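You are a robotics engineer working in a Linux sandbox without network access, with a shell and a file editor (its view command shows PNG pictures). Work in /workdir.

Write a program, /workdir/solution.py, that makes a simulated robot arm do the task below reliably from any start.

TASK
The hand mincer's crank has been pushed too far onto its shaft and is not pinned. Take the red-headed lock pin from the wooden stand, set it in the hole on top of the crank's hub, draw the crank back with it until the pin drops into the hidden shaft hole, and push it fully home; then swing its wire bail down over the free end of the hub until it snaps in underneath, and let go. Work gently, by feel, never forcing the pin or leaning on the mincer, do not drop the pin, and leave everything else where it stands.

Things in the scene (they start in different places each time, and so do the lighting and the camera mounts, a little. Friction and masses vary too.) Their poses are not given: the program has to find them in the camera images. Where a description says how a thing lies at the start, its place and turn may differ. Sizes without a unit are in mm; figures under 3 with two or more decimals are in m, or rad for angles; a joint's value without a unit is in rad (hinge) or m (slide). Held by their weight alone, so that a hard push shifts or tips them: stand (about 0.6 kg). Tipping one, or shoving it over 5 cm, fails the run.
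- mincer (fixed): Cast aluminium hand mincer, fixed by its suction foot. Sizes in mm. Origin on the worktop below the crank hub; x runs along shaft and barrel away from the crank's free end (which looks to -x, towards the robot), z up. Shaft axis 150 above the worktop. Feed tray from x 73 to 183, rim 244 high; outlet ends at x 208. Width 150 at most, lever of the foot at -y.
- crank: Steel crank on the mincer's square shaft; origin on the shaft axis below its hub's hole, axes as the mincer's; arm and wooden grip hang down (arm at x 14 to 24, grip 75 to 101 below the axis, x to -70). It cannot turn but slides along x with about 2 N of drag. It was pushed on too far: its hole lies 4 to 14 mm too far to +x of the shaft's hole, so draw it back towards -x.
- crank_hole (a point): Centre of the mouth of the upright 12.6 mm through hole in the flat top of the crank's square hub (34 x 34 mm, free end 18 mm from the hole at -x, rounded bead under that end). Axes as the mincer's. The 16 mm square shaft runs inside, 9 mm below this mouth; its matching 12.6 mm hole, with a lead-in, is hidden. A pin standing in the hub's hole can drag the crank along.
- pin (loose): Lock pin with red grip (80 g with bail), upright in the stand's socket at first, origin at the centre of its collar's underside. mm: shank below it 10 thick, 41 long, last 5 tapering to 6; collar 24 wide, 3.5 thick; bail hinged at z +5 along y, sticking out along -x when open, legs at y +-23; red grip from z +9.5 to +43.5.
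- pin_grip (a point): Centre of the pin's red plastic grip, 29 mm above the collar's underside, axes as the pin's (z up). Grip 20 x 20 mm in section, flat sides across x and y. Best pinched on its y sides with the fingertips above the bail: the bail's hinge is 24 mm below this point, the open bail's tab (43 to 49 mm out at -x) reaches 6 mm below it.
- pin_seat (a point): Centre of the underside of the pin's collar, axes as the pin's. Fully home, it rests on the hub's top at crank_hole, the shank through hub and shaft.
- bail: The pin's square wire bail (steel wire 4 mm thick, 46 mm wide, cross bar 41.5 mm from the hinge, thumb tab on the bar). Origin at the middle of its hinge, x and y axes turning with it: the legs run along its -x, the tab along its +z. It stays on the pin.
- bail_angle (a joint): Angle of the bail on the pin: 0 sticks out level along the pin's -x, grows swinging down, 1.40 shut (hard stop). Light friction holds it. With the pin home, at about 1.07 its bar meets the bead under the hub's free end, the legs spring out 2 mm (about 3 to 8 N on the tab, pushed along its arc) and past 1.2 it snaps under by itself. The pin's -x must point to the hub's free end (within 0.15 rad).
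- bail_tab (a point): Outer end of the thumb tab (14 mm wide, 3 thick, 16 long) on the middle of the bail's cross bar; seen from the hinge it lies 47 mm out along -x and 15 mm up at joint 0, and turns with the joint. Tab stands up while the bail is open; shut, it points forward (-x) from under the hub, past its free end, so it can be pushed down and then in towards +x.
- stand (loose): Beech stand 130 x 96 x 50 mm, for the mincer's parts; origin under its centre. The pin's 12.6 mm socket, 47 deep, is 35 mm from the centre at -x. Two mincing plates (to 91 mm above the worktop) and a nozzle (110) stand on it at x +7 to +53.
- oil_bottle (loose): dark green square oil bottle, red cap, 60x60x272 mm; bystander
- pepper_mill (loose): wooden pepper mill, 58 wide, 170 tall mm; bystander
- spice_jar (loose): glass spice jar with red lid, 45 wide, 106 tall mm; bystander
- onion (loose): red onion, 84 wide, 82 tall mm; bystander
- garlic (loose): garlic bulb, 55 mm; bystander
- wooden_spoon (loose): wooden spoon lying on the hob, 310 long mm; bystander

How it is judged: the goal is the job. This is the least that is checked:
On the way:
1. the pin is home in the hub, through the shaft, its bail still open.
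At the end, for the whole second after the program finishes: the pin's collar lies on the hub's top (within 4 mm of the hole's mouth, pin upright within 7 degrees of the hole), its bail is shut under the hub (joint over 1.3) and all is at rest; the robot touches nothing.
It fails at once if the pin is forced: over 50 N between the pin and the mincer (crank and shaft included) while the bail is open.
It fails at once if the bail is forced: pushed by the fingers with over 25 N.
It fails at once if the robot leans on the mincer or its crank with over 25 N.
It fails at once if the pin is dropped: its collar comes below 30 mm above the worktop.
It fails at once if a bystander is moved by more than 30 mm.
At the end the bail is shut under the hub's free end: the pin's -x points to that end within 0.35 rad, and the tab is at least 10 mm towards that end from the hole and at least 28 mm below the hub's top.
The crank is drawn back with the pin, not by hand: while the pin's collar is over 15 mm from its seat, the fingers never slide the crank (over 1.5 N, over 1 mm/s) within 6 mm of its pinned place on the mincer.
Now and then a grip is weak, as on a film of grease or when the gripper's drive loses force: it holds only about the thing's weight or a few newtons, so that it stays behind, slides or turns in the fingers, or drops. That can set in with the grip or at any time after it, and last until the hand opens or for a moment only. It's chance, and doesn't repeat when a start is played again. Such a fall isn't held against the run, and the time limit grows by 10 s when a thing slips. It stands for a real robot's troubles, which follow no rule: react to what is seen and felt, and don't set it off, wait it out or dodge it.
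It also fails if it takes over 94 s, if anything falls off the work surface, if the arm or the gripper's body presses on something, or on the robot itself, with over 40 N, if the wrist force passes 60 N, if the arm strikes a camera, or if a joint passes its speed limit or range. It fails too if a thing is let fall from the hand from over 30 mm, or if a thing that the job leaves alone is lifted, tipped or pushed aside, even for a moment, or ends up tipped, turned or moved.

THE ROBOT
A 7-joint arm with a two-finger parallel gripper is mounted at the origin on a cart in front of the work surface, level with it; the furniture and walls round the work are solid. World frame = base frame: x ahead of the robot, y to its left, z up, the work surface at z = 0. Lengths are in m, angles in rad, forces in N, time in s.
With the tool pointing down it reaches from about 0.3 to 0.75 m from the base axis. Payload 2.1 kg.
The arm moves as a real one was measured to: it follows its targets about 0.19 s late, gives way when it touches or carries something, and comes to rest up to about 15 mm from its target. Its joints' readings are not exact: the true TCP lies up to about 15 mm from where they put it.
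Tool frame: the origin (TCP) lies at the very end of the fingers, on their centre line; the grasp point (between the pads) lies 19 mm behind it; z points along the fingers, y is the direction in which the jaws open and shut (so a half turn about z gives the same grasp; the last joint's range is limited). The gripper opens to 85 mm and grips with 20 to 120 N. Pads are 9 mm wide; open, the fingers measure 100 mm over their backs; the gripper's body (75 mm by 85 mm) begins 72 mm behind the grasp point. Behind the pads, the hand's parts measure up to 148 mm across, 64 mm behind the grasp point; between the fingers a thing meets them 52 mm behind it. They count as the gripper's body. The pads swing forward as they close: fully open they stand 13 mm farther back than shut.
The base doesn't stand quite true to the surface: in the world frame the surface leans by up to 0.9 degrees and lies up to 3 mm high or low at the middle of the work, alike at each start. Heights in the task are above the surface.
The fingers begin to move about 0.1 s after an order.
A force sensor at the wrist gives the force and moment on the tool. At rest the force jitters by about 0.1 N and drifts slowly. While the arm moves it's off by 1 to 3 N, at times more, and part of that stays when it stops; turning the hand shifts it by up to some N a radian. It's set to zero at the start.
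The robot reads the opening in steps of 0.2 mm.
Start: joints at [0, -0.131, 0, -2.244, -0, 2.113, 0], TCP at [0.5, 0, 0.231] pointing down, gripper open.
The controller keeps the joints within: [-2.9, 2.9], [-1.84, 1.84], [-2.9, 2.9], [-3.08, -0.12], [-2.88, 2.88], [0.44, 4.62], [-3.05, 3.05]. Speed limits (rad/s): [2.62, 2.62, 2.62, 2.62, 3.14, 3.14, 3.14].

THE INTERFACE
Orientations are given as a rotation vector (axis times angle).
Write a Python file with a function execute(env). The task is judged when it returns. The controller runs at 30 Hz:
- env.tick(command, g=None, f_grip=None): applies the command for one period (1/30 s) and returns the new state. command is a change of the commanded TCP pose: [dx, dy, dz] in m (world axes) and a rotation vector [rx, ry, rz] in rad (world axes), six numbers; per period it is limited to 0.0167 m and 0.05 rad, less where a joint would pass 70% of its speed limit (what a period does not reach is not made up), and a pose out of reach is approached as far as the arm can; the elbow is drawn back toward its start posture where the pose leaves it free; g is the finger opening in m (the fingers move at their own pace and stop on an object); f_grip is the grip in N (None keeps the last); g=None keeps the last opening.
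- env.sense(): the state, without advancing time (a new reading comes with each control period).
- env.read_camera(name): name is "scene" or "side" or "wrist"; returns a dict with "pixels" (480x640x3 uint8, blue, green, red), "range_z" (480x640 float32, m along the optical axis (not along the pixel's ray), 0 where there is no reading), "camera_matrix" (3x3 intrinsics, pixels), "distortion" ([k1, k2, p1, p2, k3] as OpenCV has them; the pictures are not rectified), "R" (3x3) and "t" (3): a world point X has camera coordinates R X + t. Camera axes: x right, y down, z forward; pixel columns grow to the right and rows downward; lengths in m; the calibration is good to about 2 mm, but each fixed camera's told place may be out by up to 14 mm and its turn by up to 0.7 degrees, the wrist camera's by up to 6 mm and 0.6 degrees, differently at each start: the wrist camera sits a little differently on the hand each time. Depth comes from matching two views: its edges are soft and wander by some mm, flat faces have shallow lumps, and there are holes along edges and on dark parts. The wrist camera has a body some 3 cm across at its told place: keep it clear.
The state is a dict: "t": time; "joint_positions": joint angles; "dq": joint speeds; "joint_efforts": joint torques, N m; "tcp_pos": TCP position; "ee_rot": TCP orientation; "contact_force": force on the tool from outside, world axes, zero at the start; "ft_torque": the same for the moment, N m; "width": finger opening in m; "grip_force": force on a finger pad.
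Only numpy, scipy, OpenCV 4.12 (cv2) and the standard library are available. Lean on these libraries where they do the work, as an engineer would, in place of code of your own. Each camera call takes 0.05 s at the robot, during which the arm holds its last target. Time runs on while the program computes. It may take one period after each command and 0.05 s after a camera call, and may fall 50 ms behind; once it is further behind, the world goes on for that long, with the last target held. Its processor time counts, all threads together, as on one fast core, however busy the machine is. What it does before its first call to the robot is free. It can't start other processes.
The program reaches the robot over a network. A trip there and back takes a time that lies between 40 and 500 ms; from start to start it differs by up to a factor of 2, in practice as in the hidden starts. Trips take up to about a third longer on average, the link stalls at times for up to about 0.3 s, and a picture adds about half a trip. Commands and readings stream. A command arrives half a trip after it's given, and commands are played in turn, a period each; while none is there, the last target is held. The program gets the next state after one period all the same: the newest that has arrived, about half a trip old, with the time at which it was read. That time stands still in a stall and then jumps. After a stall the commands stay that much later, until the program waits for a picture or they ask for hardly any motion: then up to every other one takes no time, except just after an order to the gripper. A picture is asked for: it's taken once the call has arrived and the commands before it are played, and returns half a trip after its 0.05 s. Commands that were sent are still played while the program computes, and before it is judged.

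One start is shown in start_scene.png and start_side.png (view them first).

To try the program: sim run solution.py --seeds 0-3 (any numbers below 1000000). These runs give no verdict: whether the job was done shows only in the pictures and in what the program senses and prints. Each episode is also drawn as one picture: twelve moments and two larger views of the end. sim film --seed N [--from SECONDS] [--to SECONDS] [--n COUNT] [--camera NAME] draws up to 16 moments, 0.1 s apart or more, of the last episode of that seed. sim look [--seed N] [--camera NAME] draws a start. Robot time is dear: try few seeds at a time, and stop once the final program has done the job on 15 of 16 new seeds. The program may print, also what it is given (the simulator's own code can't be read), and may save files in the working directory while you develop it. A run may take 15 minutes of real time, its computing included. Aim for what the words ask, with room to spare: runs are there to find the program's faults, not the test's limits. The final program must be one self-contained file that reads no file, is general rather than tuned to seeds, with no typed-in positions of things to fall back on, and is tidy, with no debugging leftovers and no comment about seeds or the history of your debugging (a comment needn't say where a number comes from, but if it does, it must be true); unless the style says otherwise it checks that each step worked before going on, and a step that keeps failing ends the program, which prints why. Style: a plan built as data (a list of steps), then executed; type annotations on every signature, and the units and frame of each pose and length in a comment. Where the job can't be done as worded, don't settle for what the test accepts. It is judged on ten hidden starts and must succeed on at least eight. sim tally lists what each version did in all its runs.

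View /workdir/start_scene.png

View /workdir/start_side.png

```bash
cd /workdir; ls -la; sim --help; sim run --help; sim film --help; sim look --help; nproc; python3 -V
```

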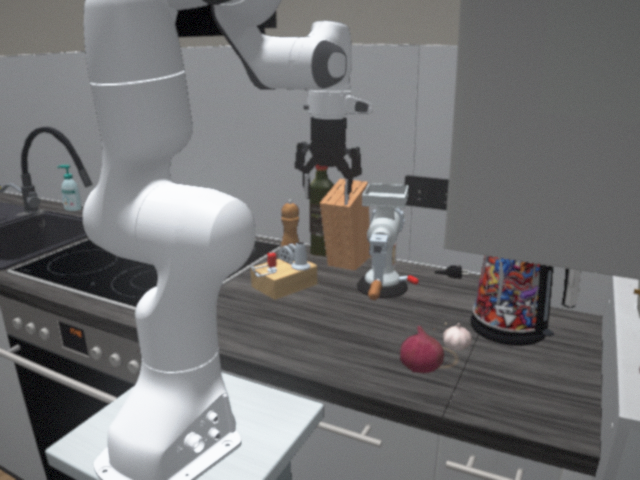

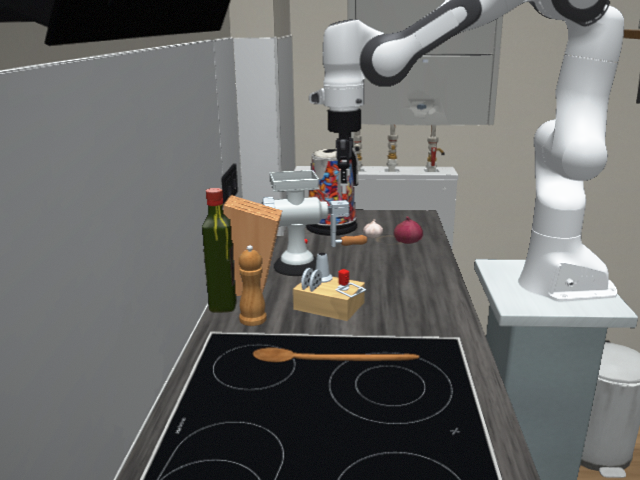

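```text
total 852
drwxr-xr-x  3 agent agent   4096 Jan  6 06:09 .
drwxr-xr-x 23 root  root    4096 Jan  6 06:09 ..
drwxr-xr-x  2 agent agent   4096 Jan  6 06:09 pics
-rw-r--r--  1 agent agent 455210 Jan  1  1970 start_scene.png
-rw-r--r--  1 agent agent 401212 Jan  1  1970 start_side.png
usage: sim [-h] {run,look,film,tally} ...

positional arguments:
  {run,look,film,tally}

options:
  -h, --help            show this help message and exit
usage: sim run [-h] [--seeds SEEDS] [--film] program

positional arguments:
  program

options:
  -h, --help     show this help message and exit
  --seeds SEEDS
  --film
usage: sim film [-h] [--seed SEED] [--from START] [--to STOP] [--n N]
                [--camera CAMERA]

options:
  -h, --help       show this help message and exit
  --seed SEED
  --from START
  --to STOP
  --n N
  --camera CAMERA
usage: sim look [-h] [--seed SEED] [--camera CAMERA]

options:
  -h, --help       show this help message and exit
  --seed SEED
  --camera CAMERA
4
Python 3.13.15
```

```bash
cd /workdir; for s in 0 1 2 3; do sim look --seed $s --camera wrist; done; sim look --seed 1; ls pics; python3 -c "import matplotlib, PIL; print('ok')"; pip list 2>/dev/null
```

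```text
picture: /workdir/pics/look_1.png
picture: /workdir/pics/look_2.png
picture: /workdir/pics/look_3.png
picture: /workdir/pics/look_4.png
picture: /workdir/pics/look_5.png
look_1.png
look_2.png
look_3.png
look_4.png
look_5.png
Traceback (most recent call last):
  File "<string>", line 1, in <module>
    import matplotlib, PIL; print('ok')
    ^^^^^^^^^^^^^^^^^^^^^^
ModuleNotFoundError: No module named 'matplotlib'
```

View /workdir/pics/look_1.png

View /workdir/pics/look_2.png

View /workdir/pics/look_5.png

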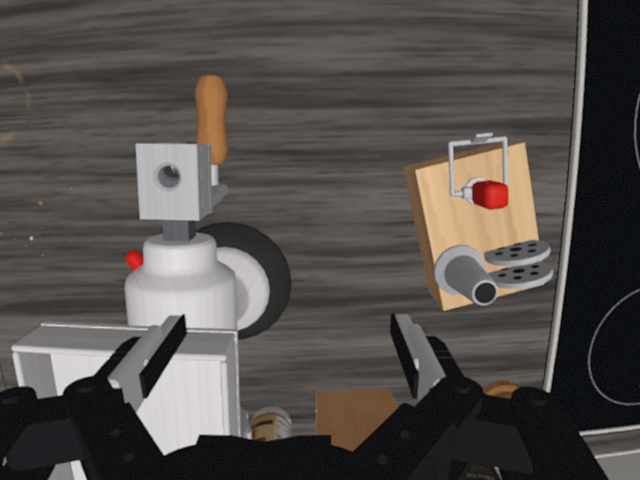

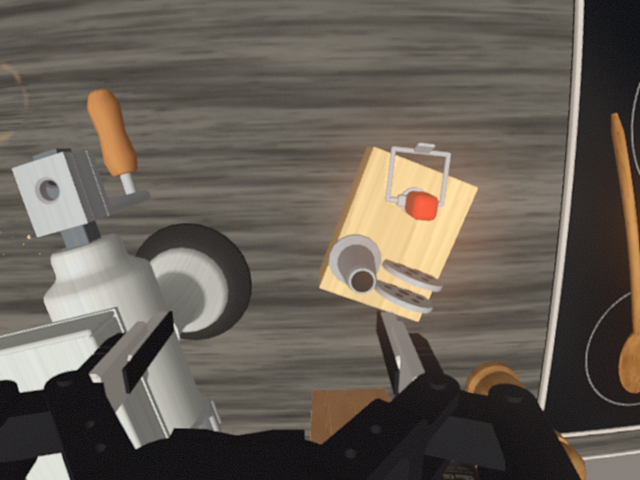

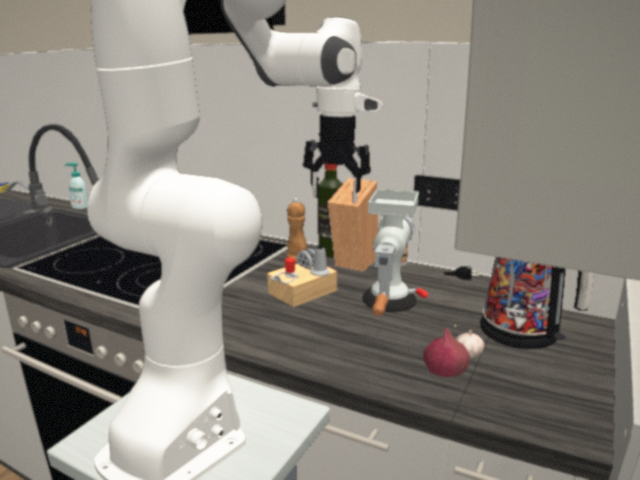

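```bash
cd /workdir; mkdir -p d; cat > p0.py <<'E'
import numpy as np, pickle, time, os
def execute(env):
    s=env.sense(); print(s)
    out={'s':s}
    for n in ['wrist','scene','side']:
        c=env.read_camera(n); out[n]=c
        print(n,env.sense()['t'],c['camera_matrix'],c['distortion'],c['R'],-c['R'].T@c['t'], c.keys())
    for i in range(10):
        s=env.tick([0]*6); print(s['t'],s['tcp_pos'],s['contact_force'])
    k=len(os.listdir('d'))
    pickle.dump(out,open(f'd/s{k}_{os.getpid()}.pkl','wb'))
E
sim run p0.py --seeds 0-3; ls d
```

```text
seed 0: ran (2.15 s, 0.15 s of it while the program computed)
  peaks (forces smoothed over 0.04 s; joint_speed as a share of its limit): {'wrist_N': 0.05, 'joint_speed': 0.0}
  printed:
    {'t': 0.0, 'joint_positions': array([-3.06208216e-05, -1.26044873e-01,  5.87780185e-05, -2.24307270e+00,
           -1.55864514e-07,  2.11213981e+00,  5.77419269e-05]), 'dq': array([-0.00143213, -0.00053559, -0.00135346, -0.0002143 ,  0.00059102,
            0.00189361,  0.00019888]), 'joint_efforts': array([ -0.12899932, -27.56118663,  -0.16287775,  23.34944861,
             0.66724425,   2.45575094,   0.11313218]), 'tcp_pos': array([4.99640772e-01, 1.30344688e-05, 2.29030232e-01]), 'ee_rot': array([ 3.14157554e+00, -4.71054778e-05, -7.67805912e-03]), 'contact_force': array([0., 0., 0.]), 'ft_torque': array([-0.00190081, -0.00122952, -0.00285913]), 'grip_force': 0.0, 'width': 0.08531000000000001}
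    wrist 0.25 [[413.83932969   0.         320.25275265]
     [  0.         413.83932969 241.26040856]
     [  0.           0.           1.        ]] [-0.09054643  0.          0.          0.          0.        ] [[ 1.32645333e-03  9.99999016e-01 -4.56065795e-04]
     [ 9.65085425e-01 -1.16068335e-03  2.61932768e-01]
     [ 2.61931981e-01 -7.87584046e-04 -9.65086015e-01]] [0.42475312 0.01490373 0.40053546] dict_keys(['pixels', 'range_z', 'camera_matrix', 'distortion', 'R', 't'])
    scene 0.3583 [[535.77794221   0.         320.79185367]
     [  0.         535.77794221 239.76088445]
     [  0.           0.           1.        ]] [-0.11578761  0.          0.          0.          0.        ] [[ 0.45055833 -0.89212436 -0.03333631]
     [-0.30697826 -0.1197558  -0.94415195]
     [ 0.83830874  0.43562905 -0.32781976]] [-0.51211518 -0.50367377  0.52817296] dict_keys(['pixels', 'range_z', 'camera_matrix', 'distortion', 'R', 't'])
    side 0.475 [[587.82280448   0.         321.0314295 ]
     [  0.         587.82280448 244.47571936]
     [  0.           0.           1.        ]] [-0.0561671  0.         0.         0.         0.       ] [[-0.99701938 -0.07439998 -0.02042074]
     [-0.00698852  0.35068605 -0.93646701]
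     [ 0.07683439 -0.93353304 -0.35016073]] [0.43554618 1.29376057 0.57712144] dict_keys(['pixels', 'range_z', 'camera_matrix', 'distortion', 'R', 't'])
    0.5083 [4.99644481e-01 1.49343221e-05 2.29026337e-01] [-0.01570441  0.07038376 -0.19591049]
    0.5417 [4.99661166e-01 2.96669587e-05 2.29046492e-01] [-0.01269954  0.08942006 -0.03795264]
    0.575 [4.99655719e-01 1.03600190e-05 2.29028049e-01] [ 0.06986225  0.08117118 -0.24444815]
    0.6083 [ 4.99676901e-01 -3.26892096e-06  2.29038022e-01] [0.17571747 0.12282515 0.22732585]
    0.6417 [4.99641998e-01 1.26055722e-06 2.29025409e-01] [-0.11572203  0.04760246  0.15986685]
    0.675 [ 4.99665916e-01 -2.04300060e-05  2.29022577e-01] [0.007577   0.10882653 0.15106714]
    0.7083 [ 4.99689473e-01 -4.41076160e-05  2.29061845e-01] [-0.07362802 -0.1195819  -0.0384872 ]
    0.7417 [4.99682321e-01 1.15923056e-05 2.29055989e-01] [ 0.10669922  0.14046879 -0.17125467]
    0.775 [4.99633172e-01 1.32657558e-05 2.28983242e-01] [-0.0667903  -0.04725994 -0.12904154]
    0.8083 [4.99639968e-01 1.97164416e-05 2.28996916e-01] [ 0.11379677 -0.17573928  0.05662245]
seed 1: ran (2.32 s, 0.29 s of it while the program computed)
  peaks (forces smoothed over 0.04 s; joint_speed as a share of its limit): {'wrist_N': 0.05, 'joint_speed': 0.0}
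  printed:
    {'t': 0.0, 'joint_positions': array([ 6.40130370e-06, -1.26010944e-01,  7.14737513e-06, -2.24310955e+00,
            1.03024309e-05,  2.11223773e+00, -1.54350075e-05]), 'dq': array([-1.22555986e-03, -1.09790148e-05,  1.34163447e-03,  1.00774922e-03,
            7.68335466e-04,  8.21350963e-04,  6.03585323e-04]), 'joint_efforts': array([ -0.11939637, -27.4897316 ,  -0.12852671,  23.43450784,
             0.73089549,   2.48319468,   0.11201339]), 'tcp_pos': array([4.99650743e-01, 8.81538895e-06, 2.29004895e-01]), 'ee_rot': array([-3.14157545e+00, -3.70608397e-05,  7.63541969e-03]), 'contact_force': array([0., 0., 0.]), 'ft_torque': array([ 0.00282141, -0.00645526,  0.00190986]), 'grip_force': 0.0, 'width': 0.08531000000000001}
    wrist 0.3917 [[413.83932969   0.         320.25275265]
     [  0.         413.83932969 241.26040856]
     [  0.           0.           1.        ]] [-0.09054643  0.          0.          0.          0.        ] [[ 1.32645333e-03  9.99999016e-01 -4.56065795e-04]
     [ 9.65085425e-01 -1.16068335e-03  2.61932768e-01]
     [ 2.61931981e-01 -7.87584046e-04 -9.65086015e-01]] [0.4247529  0.01490213 0.40053975] dict_keys(['pixels', 'range_z', 'camera_matrix', 'distortion', 'R', 't'])
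    scene 0.5083 [[535.77794221   0.         320.79185367]
     [  0.         535.77794221 239.76088445]
     [  0.           0.           1.        ]] [-0.11578761  0.          0.          0.          0.        ] [[ 0.46361303 -0.88603183 -0.00324836]
     [-0.28843385 -0.14745349 -0.94607789]
     [ 0.83777615  0.43955097 -0.32392293]] [-0.4924225  -0.4829393   0.52348177] dict_keys(['pixels', 'range_z', 'camera_matrix', 'distortion', 'R', 't'])
    side 0.6333 [[587.82280448   0.         321.0314295 ]
     [  0.         587.82280448 244.47571936]
     [  0.           0.           1.        ]] [-0.0561671  0.         0.         0.         0.       ] [[-0.99831755 -0.05530598 -0.01741626]
     [-0.00400294  0.36538703 -0.93084709]
     [ 0.05784509 -0.92921126 -0.36499367]] [0.45304751 1.29785611 0.60151752] dict_keys(['pixels', 'range_z', 'camera_matrix', 'distortion', 'R', 't'])
    0.6667 [ 4.99654148e-01 -2.28891278e-05  2.28991415e-01] [-0.19157501  0.14325709  0.02096075]
    0.7 [4.99657789e-01 9.50117642e-06 2.29034815e-01] [0.0076931  0.32849083 0.01378593]
    0.7333 [ 4.99657172e-01 -1.89286110e-05  2.29003107e-01] [-0.00961684  0.09565974  0.03035088]
    0.7667 [ 4.99661929e-01 -8.22504323e-06  2.29034374e-01] [0.12223275 0.13868318 0.0834386 ]
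    0.8 [ 4.99652738e-01 -3.66831426e-05  2.29028114e-01] [0.09457915 0.07914989 0.00546242]
    0.8333 [ 4.99673655e-01 -8.60525608e-06  2.29019175e-01] [-0.0284274   0.12597662  0.13806762]
    0.8667 [ 4.99687907e-01 -2.37893373e-06  2.29054228e-01] [ 0.08893987 -0.01321182  0.10804811]
    0.9 [ 4.99670028e-01 -9.34222873e-06  2.29049054e-01] [ 0.00605179 -0.06435713 -0.062996  ]
    0.9333 [ 4.99680472e-01 -3.21575530e-05  2.29052955e-01] [-0.11038239  0.27837971 -0.007465  ]
    0.9667 [4.99663857e-01 4.95357776e-06 2.28995661e-01] [-0.05453474  0.16564243  0.01548186]
seed 2: ran (2.26 s, 0.15 s of it while the program computed)
  peaks (forces smoothed over 0.04 s; joint_speed as a share of its limit): {'wrist_N': 0.05, 'joint_speed': 0.0}
  printed:
    {'t': 0.0, 'joint_positions': array([ 5.62330180e-05, -1.26009677e-01,  3.09585081e-05, -2.24307615e+00,
           -2.99767531e-05,  2.11226743e+00,  9.23802351e-06]), 'dq': array([ 0.00086107,  0.00055264,  0.000663  , -0.00124414,  0.00059395,
            0.00010057,  0.00016692]), 'joint_efforts': array([ -0.13028839, -27.55531921,  -0.23532192,  23.34866921,
             0.68682012,   2.4606005 ,   0.03584226]), 'tcp_pos': array([4.99673776e-01, 3.67335580e-05, 2.29022113e-01]), 'ee_rot': array([ 3.14155383e+00,  1.46412558e-04, -7.53823776e-03]), 'contact_force': array([0., 0., 0.]), 'ft_torque': array([ 0.00071056,  0.00370705, -0.002019  ]), 'grip_force': 0.0, 'width': 0.08531000000000001}
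    wrist 0.2583 [[413.83932969   0.         320.25275265]
     [  0.         413.83932969 241.26040856]
     [  0.           0.           1.        ]] [-0.09054643  0.          0.          0.          0.        ] [[ 1.32631741e-03  9.99999016e-01 -4.56075565e-04]
     [ 9.65085473e-01 -1.16054975e-03  2.61932594e-01]
     [ 2.61931807e-01 -7.87557660e-04 -9.65086063e-01]] [0.42475842 0.01489597 0.4005426 ] dict_keys(['pixels', 'range_z', 'camera_matrix', 'distortion', 'R', 't'])
    scene 0.4083 [[535.77794221   0.         320.79185367]
     [  0.         535.77794221 239.76088445]
     [  0.           0.           1.        ]] [-0.11578761  0.          0.          0.          0.        ] [[ 4.62122312e-01 -8.86816099e-01  4.19192921e-04]
     [-2.92257710e-01 -1.52742551e-01 -9.44063104e-01]
     [ 8.37274387e-01  4.36150112e-01 -3.29764583e-01]] [-0.51935152 -0.49752956  0.52875909] dict_keys(['pixels', 'range_z', 'camera_matrix', 'distortion', 'R', 't'])
    side 0.5583 [[587.82280448   0.         321.0314295 ]
     [  0.         587.82280448 244.47571936]
     [  0.           0.           1.        ]] [-0.0561671  0.         0.         0.         0.       ] [[-0.99660354 -0.07169249 -0.04051638]
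     [ 0.01154561  0.36550231 -0.93073883]
     [ 0.08153581 -0.92804539 -0.36343316]] [0.46038303 1.29774101 0.59811085] dict_keys(['pixels', 'range_z', 'camera_matrix', 'distortion', 'R', 't'])
    0.5917 [4.99655844e-01 3.47724000e-05 2.29013499e-01] [ 0.08790288 -0.15557984 -0.12863075]
    0.625 [ 4.99636571e-01 -2.79097590e-05  2.29019940e-01] [ 0.02811586  0.00922607 -0.1559517 ]
    0.6583 [ 4.99617610e-01 -3.83436938e-06  2.28974112e-01] [ 0.17810715  0.04541428 -0.08678294]
    0.6917 [4.99674973e-01 3.71640536e-05 2.29032857e-01] [ 0.1034221   0.15895478 -0.12475467]
    0.725 [ 4.99662198e-01 -5.79813995e-05  2.29004517e-01] [-0.20269644 -0.12404313 -0.19865423]
    0.7583 [4.99637772e-01 2.58315060e-05 2.28981014e-01] [-0.0808118  -0.05279813 -0.0571068 ]
    0.7917 [ 4.99649899e-01 -2.10137833e-07  2.29020086e-01] [-0.00903621 -0.06173391  0.09905561]
    0.825 [ 4.99654473e-01 -2.20512309e-05  2.29028741e-01] [ 0.28554141  0.17236098 -0.05687291]
    0.8583 [4.99658214e-01 1.33056780e-05 2.29009167e-01] [ 0.22505852 -0.03269532 -0.2959605 ]
    0.8917 [4.99649327e-01 4.31092549e-05 2.29011227e-01] [0.00507293 0.04323697 0.1756087 ]
seed 3: ran (2.25 s, 0.25 s of it while the program computed)
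  peaks (forces smoothed over 0.04 s; joint_speed as a share of its limit): {'wrist_N': 0.05, 'joint_speed': 0.0}
  printed:
    {'t': 0.0, 'joint_positions': array([ 2.03259760e-05, -1.26016338e-01, -6.01897016e-06, -2.24308036e+00,
            6.01302835e-05,  2.11221822e+00,  2.09121530e-05]), 'dq': array([ 1.23704684e-04,  8.31433735e-04, -4.62327450e-04, -9.15242774e-04,
           -9.04314252e-05, -1.11041509e-03, -1.72921819e-05]), 'joint_efforts': array([ -0.05774291, -27.52480545,  -0.19801603,  23.2834127 ,
             0.68496242,   2.50207479,   0.12692636]), 'tcp_pos': array([4.99657964e-01, 1.99021016e-05, 2.29019258e-01]), 'ee_rot': array([-3.14153131e+00,  5.91689896e-05,  7.61162869e-03]), 'contact_force': array([0., 0., 0.]), 'ft_torque': array([-0.00187777, -0.00261044, -0.00399182]), 'grip_force': 0.0, 'width': 0.08531000000000001}
    wrist 0.35 [[413.83932969   0.         320.25275265]
     [  0.         413.83932969 241.26040856]
     [  0.           0.           1.        ]] [-0.09054643  0.          0.          0.          0.        ] [[ 1.32645333e-03  9.99999016e-01 -4.56065795e-04]
     [ 9.65085425e-01 -1.16068335e-03  2.61932768e-01]
     [ 2.61931981e-01 -7.87584046e-04 -9.65086015e-01]] [0.42475455 0.01490122 0.40053839] dict_keys(['pixels', 'range_z', 'camera_matrix', 'distortion', 'R', 't'])
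    scene 0.4583 [[535.77794221   0.         320.79185367]
     [  0.         535.77794221 239.76088445]
     [  0.           0.           1.        ]] [-0.11578761  0.          0.          0.          0.        ] [[ 0.48513237 -0.87386312  0.03177783]
     [-0.27073757 -0.18465878 -0.94477632]
     [ 0.83147324  0.44973813 -0.32617154]] [-0.50725731 -0.48405979  0.5337899 ] dict_keys(['pixels', 'range_z', 'camera_matrix', 'distortion', 'R', 't'])
    side 0.575 [[587.82280448   0.         321.0314295 ]
     [  0.         587.82280448 244.47571936]
     [  0.           0.           1.        ]] [-0.0561671  0.         0.         0.         0.       ] [[-0.99534611 -0.09571015  0.01121106]
     [-0.04484156  0.35704511 -0.93301019]
     [ 0.08529569 -0.92917079 -0.35967526]] [0.43474651 1.29886193 0.59588615] dict_keys(['pixels', 'range_z', 'camera_matrix', 'distortion', 'R', 't'])
    0.6083 [ 4.99639811e-01 -2.18840929e-05  2.29015382e-01] [0.06807656 0.00211972 0.1565797 ]
    0.6417 [ 4.99678906e-01 -1.60168523e-06  2.29034512e-01] [ 0.0216298   0.01552694 -0.18304174]
    0.675 [4.99656343e-01 1.09835367e-05 2.29019481e-01] [0.03532572 0.05007419 0.00645862]
    0.7083 [4.99663266e-01 1.86841401e-05 2.29024116e-01] [ 0.13262415 -0.03651927 -0.13547483]
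    0.7417 [4.99668645e-01 1.51268600e-06 2.29046904e-01] [-0.16407254 -0.01373528 -0.23105137]
    0.775 [ 4.99653618e-01 -6.91815732e-06  2.29003371e-01] [-0.12871455  0.02994915 -0.05802441]
    0.8083 [ 4.99666412e-01 -3.75366528e-06  2.29022375e-01] [-0.10482071 -0.06324793 -0.27885505]
    0.8417 [ 4.99645581e-01 -2.57393925e-06  2.29020019e-01] [ 0.0127609  -0.14160782  0.07645882]
    0.875 [ 4.99660856e-01 -1.30179965e-05  2.29035052e-01] [ 0.26011012 -0.04724031 -0.15009267]
    0.9083 [4.99677814e-01 3.72096391e-05 2.29045686e-01] [-0.15980488 -0.1291255  -0.00419372]
seed 0 drawn, picture: /workdir/pics/film_4_0.png
seed 1 drawn, picture: /workdir/pics/film_4_1.png
seed 2 drawn, picture: /workdir/pics/film_4_2.png
seed 3 drawn, picture: /workdir/pics/film_4_3.png
4 run
s0_998.pkl
s1_996.pkl
s2_999.pkl
s3_997.pkl
```

```bash
cd /workdir; cat > v0.py <<'E'
import numpy as np,pickle,cv2,glob
from scipy.spatial.transform import Rotation as Ro
def cloud(c):
    v,u=np.mgrid[:480,:640]
    n=cv2.undistortPoints(np.stack([u,v],-1).reshape(-1,1,2).astype(np.float64),c['camera_matrix'],c['distortion']).reshape(480,640,2)
    z=c['range_z']; P=np.dstack([n*z[...,None],z]); return (P-c['t'])@c['R']
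if __name__=='__main__':
  rows=[]
  for f in sorted(glob.glob('d/s*')):
    d=pickle.load(open(f,'rb')); c=d['wrist']; P=cloud(c)
    h=cv2.applyColorMap(np.clip(P[...,2]/0.26*255,0,255).astype(np.uint8),cv2.COLORMAP_TURBO); h[c['range_z']==0]=0
    rows.append(np.hstack([c['pixels'],h]))
    Rt=Ro.from_rotvec(d['s']['ee_rot']).as_matrix()
    print(Rt.T@(-c['R'].T@c['t']-d['s']['tcp_pos']), (c['R']@Rt).round(4))
  cv2.imwrite('a.png',np.vstack(rows))
E
python3 v0.py
```

View /workdir/a.png

```text
[-0.07572552 -0.01488711 -0.17113725] [[ 1.300e-03 -1.000e+00  4.000e-04]
 [ 9.638e-01  1.100e-03 -2.666e-01]
 [ 2.666e-01  8.000e-04  9.638e-01]]
[-0.07573041 -0.01489645 -0.17116865] [[ 1.400e-03 -1.000e+00  5.000e-04]
 [ 9.638e-01  1.200e-03 -2.666e-01]
 [ 2.666e-01  8.000e-04  9.638e-01]]
[-0.07573424 -0.01488741 -0.17115337] [[ 1.300e-03 -1.000e+00  5.000e-04]
 [ 9.638e-01  1.100e-03 -2.666e-01]
 [ 2.666e-01  8.000e-04  9.638e-01]]
[-0.07573624 -0.01486116 -0.17115943] [[ 1.400e-03 -1.000e+00  4.000e-04]
 [ 9.638e-01  1.300e-03 -2.666e-01]
 [ 2.666e-01  8.000e-04  9.638e-01]]
```

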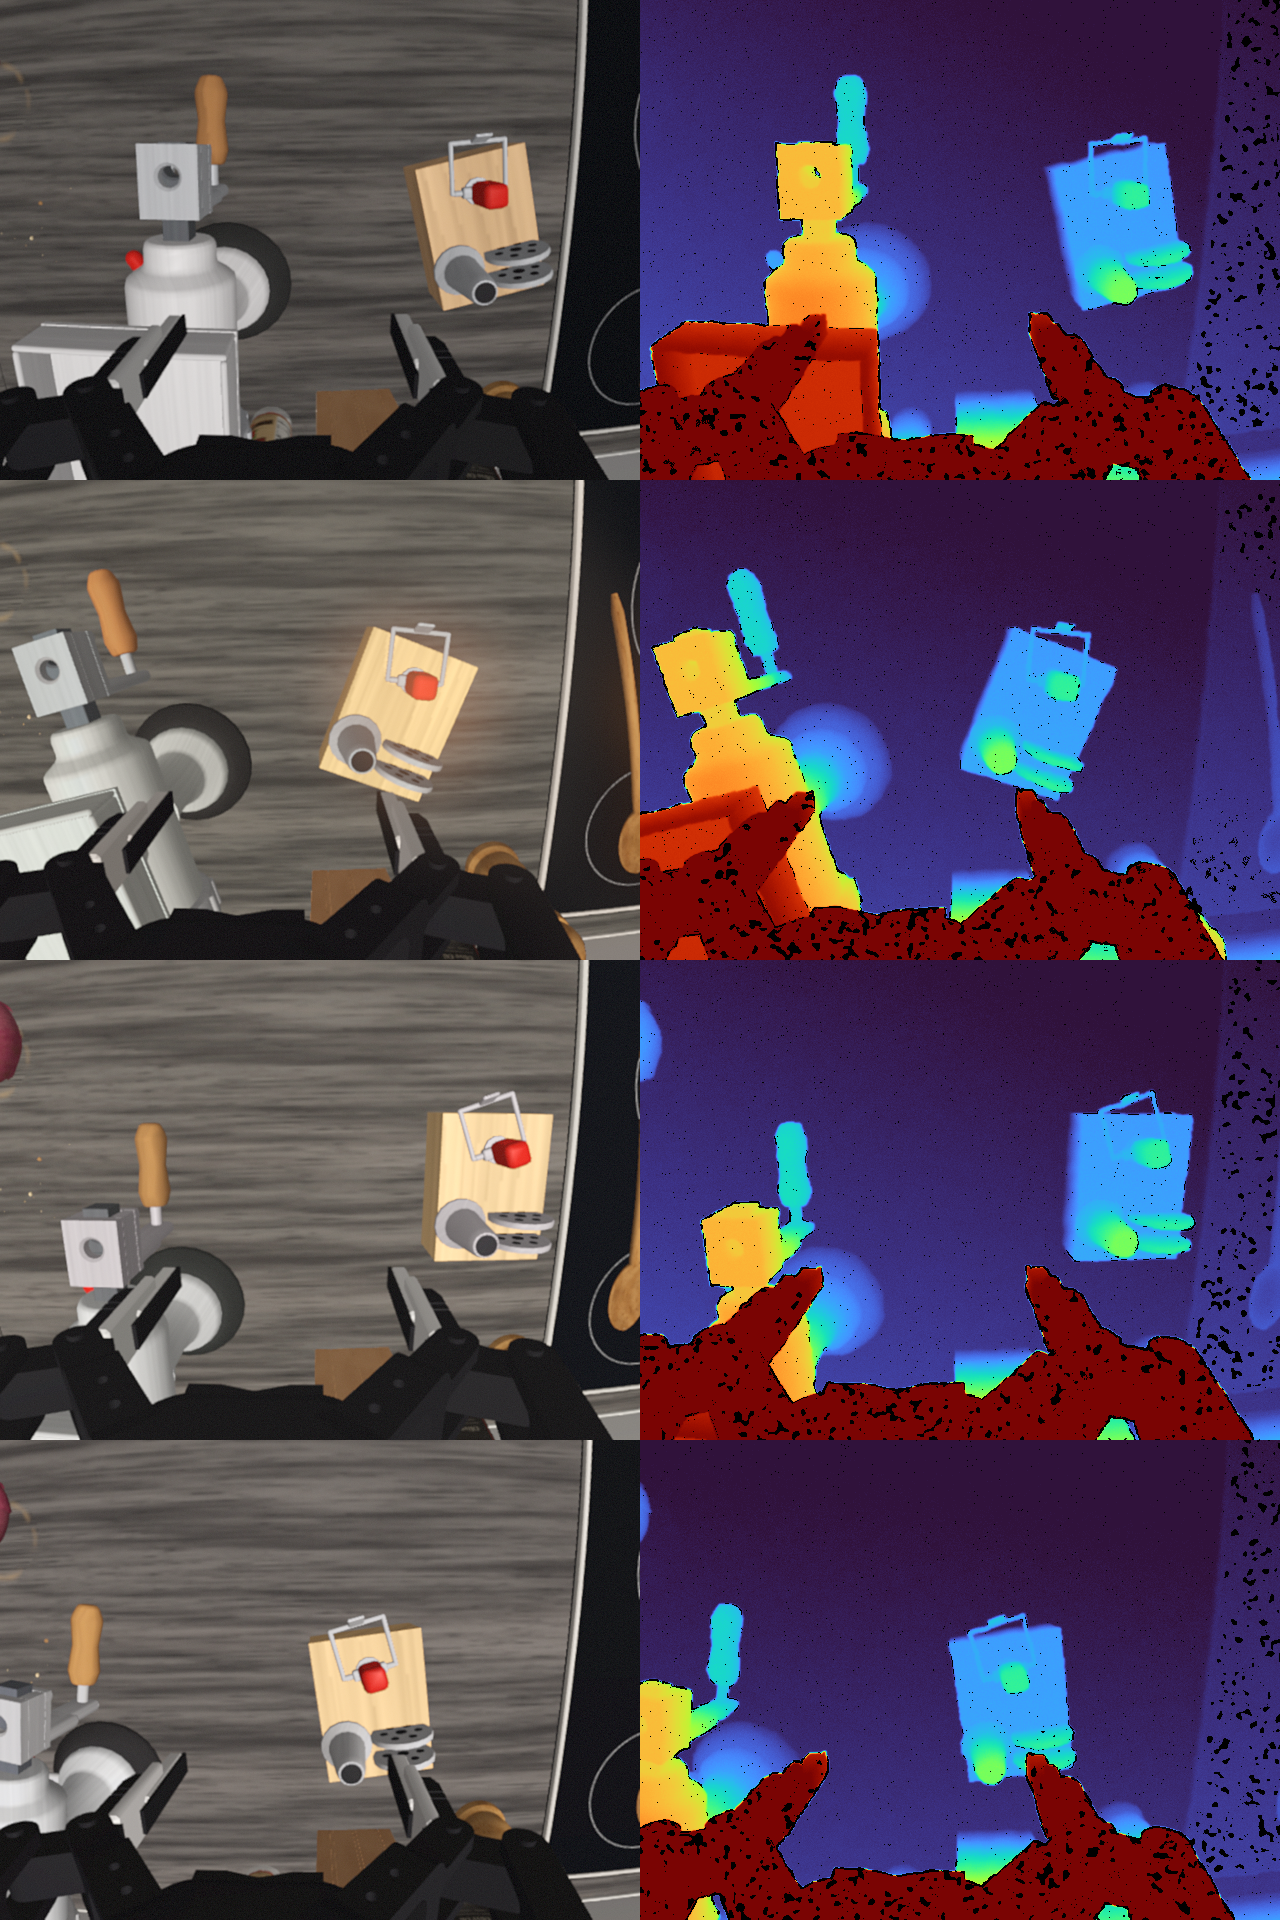

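```bash
cd /workdir; cat > p1.py <<'E'
import numpy as np, pickle, time, os
from scipy.spatial.transform import Rotation as Ro
def execute(env):
    log=[];pics=[]
    cmd=np.array([0.5,0,0.231])
    def tick(d,g=None):
        nonlocal cmd
        cmd=cmd+d
        s=env.tick(list(d)+[0,0,0],g); log.append((cmd.copy(),s)); return s
    def mv(d,T,w=30,g=None):
        n=max(1,int(T*30)); u=np.arange(n+1)/n; u=u**3*(10-15*u+6*u*u) if T>0.05 else u
        for k in np.diff(u): tick(np.array(d)*k,g)
        for _ in range(w): tick(np.zeros(3))
    def pic(): pics.append((env.read_camera('wrist'),env.sense()))
    pic()
    mv([-0.02,0,0.11],1.0); pic()
    mv([0,0,0],0.1,25,g=0.04); pic()
    mv([0,0,0],0.1,25,g=0.0); pic()
    mv([0,0.1,0],1.0); pic()
    mv([0,-0.15,0],1.0); pic()
    for ax in range(3):
        e=np.eye(3)[ax]
        for sg in (1,-1):
            for _ in range(60): tick(e*sg*0.008/30)
            for _ in range(15): tick(np.zeros(3))
    for ax in range(3):
        e=np.eye(3)[ax]
        for sg in (1,-1): mv(e*sg*0.01,0.03,20)
    pickle.dump((log,pics),open(f'd/c{os.getpid()}.pkl','wb'))
E
sim run p1.py --seeds 3-4; ls d
cat > plot.py <<'E'
import numpy as np,cv2
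def plot(t,panels,fn='a.png',W=1500,H=200,marks=()):
    im=np.full((H*len(panels),W,3),255,np.uint8)
    cols=[(0,0,220),(0,150,0),(220,0,0),(150,0,150),(0,140,200),(90,90,90)]
    X=lambda t_:(60+(t_-t[0])/(t[-1]-t[0])*(W-70))
    for i,(name,Y) in enumerate(panels):
        Y=np.asarray(Y).reshape(len(t),-1); lo,hi=Y.min(),Y.max()+1e-9
        f=lambda y:i*H+H-15-(y-lo)/(hi-lo)*(H-30)
        st=10**np.floor(np.log10((hi-lo)/3)); st*= 1 if (hi-lo)/st<9 else 2 if (hi-lo)/st<18 else 5
        for v in np.arange(np.ceil(lo/st)*st,hi,st):
            cv2.line(im,(60,int(f(v))),(W,int(f(v))),(225,)*3); cv2.putText(im,f'{v:.4g}' if abs(v)>1e-9 else '0',(2,int(f(v))+4),0,.4,(0,0,0))
        for s in range(int(t[0])+1,int(t[-1])+1):
            cv2.line(im,(int(X(s)),i*H),(int(X(s)),i*H+H),(235,)*3)
            if t[-1]-t[0]<40 or s%2==0: cv2.putText(im,str(s),(int(X(s)),i*H+H-3),0,.35,(0,0,0))
        for k in range(Y.shape[1]): cv2.polylines(im,[np.c_[X(t),f(Y[:,k])].astype(np.int32)],False,cols[k%6],1,cv2.LINE_AA)
        cv2.putText(im,name,(70,i*H+14),0,.5,(0,0,0)); cv2.line(im,(0,i*H),(W,i*H),(0,0,0))
    cv2.imwrite(fn,im)
E
cat > v1.py <<'E'
import pickle,glob,numpy as np,cv2
from plot import plot
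from scipy.spatial.transform import Rotation as Ro
pan=[]
for j,f in enumerate(sorted(glob.glob('d/c*'))):
    log,pics=pickle.load(open(f,'rb'))
    t=np.array([s['t'] for c,s in log]); c=np.array([c for c,s in log]); p=np.array([s['tcp_pos'] for c,s in log]); F=np.array([s['contact_force'] for c,s in log])
    r=np.array([(Ro.from_rotvec(s['ee_rot'])*Ro.from_rotvec([np.pi,0,0]).inv()).as_rotvec() for c,s in log])
    k=t>9.5
    plot(t,[('err',np.clip((p-c)*1e3,-15,15)),('pos',np.clip(np.c_[p-c[-1],c-c[-1]]*1e3,-8,20)),('F',F),('rot deg',np.degrees(r)),('w',[s['width'] for c,s in log])],f'a{j}.png',H=250)
    cv2.imwrite(f'b{j}.png',np.vstack([np.hstack([q[0]['pixels'] for q in pics[i:i+3]]) for i in (0,3)]))
E
python3 v1.py
```

View /workdir/a0.png

View /workdir/b0.png

```text
seed 3: ran (29.1 s)
  peaks (forces smoothed over 0.04 s; joint_speed as a share of its limit): {'wrist_N': 1.49, 'joint_speed': 0.17}
seed 4: ran (29.27 s, 0.14 s of it while the program computed)
  peaks (forces smoothed over 0.04 s; joint_speed as a share of its limit): {'wrist_N': 1.49, 'joint_speed': 0.17}
seed 3 drawn, picture: /workdir/pics/film_6_3.png
seed 4 drawn, picture: /workdir/pics/film_6_4.png
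2 run
c1105.pkl
c1106.pkl
s0_998.pkl
s1_996.pkl
s2_999.pkl
s3_997.pkl
```

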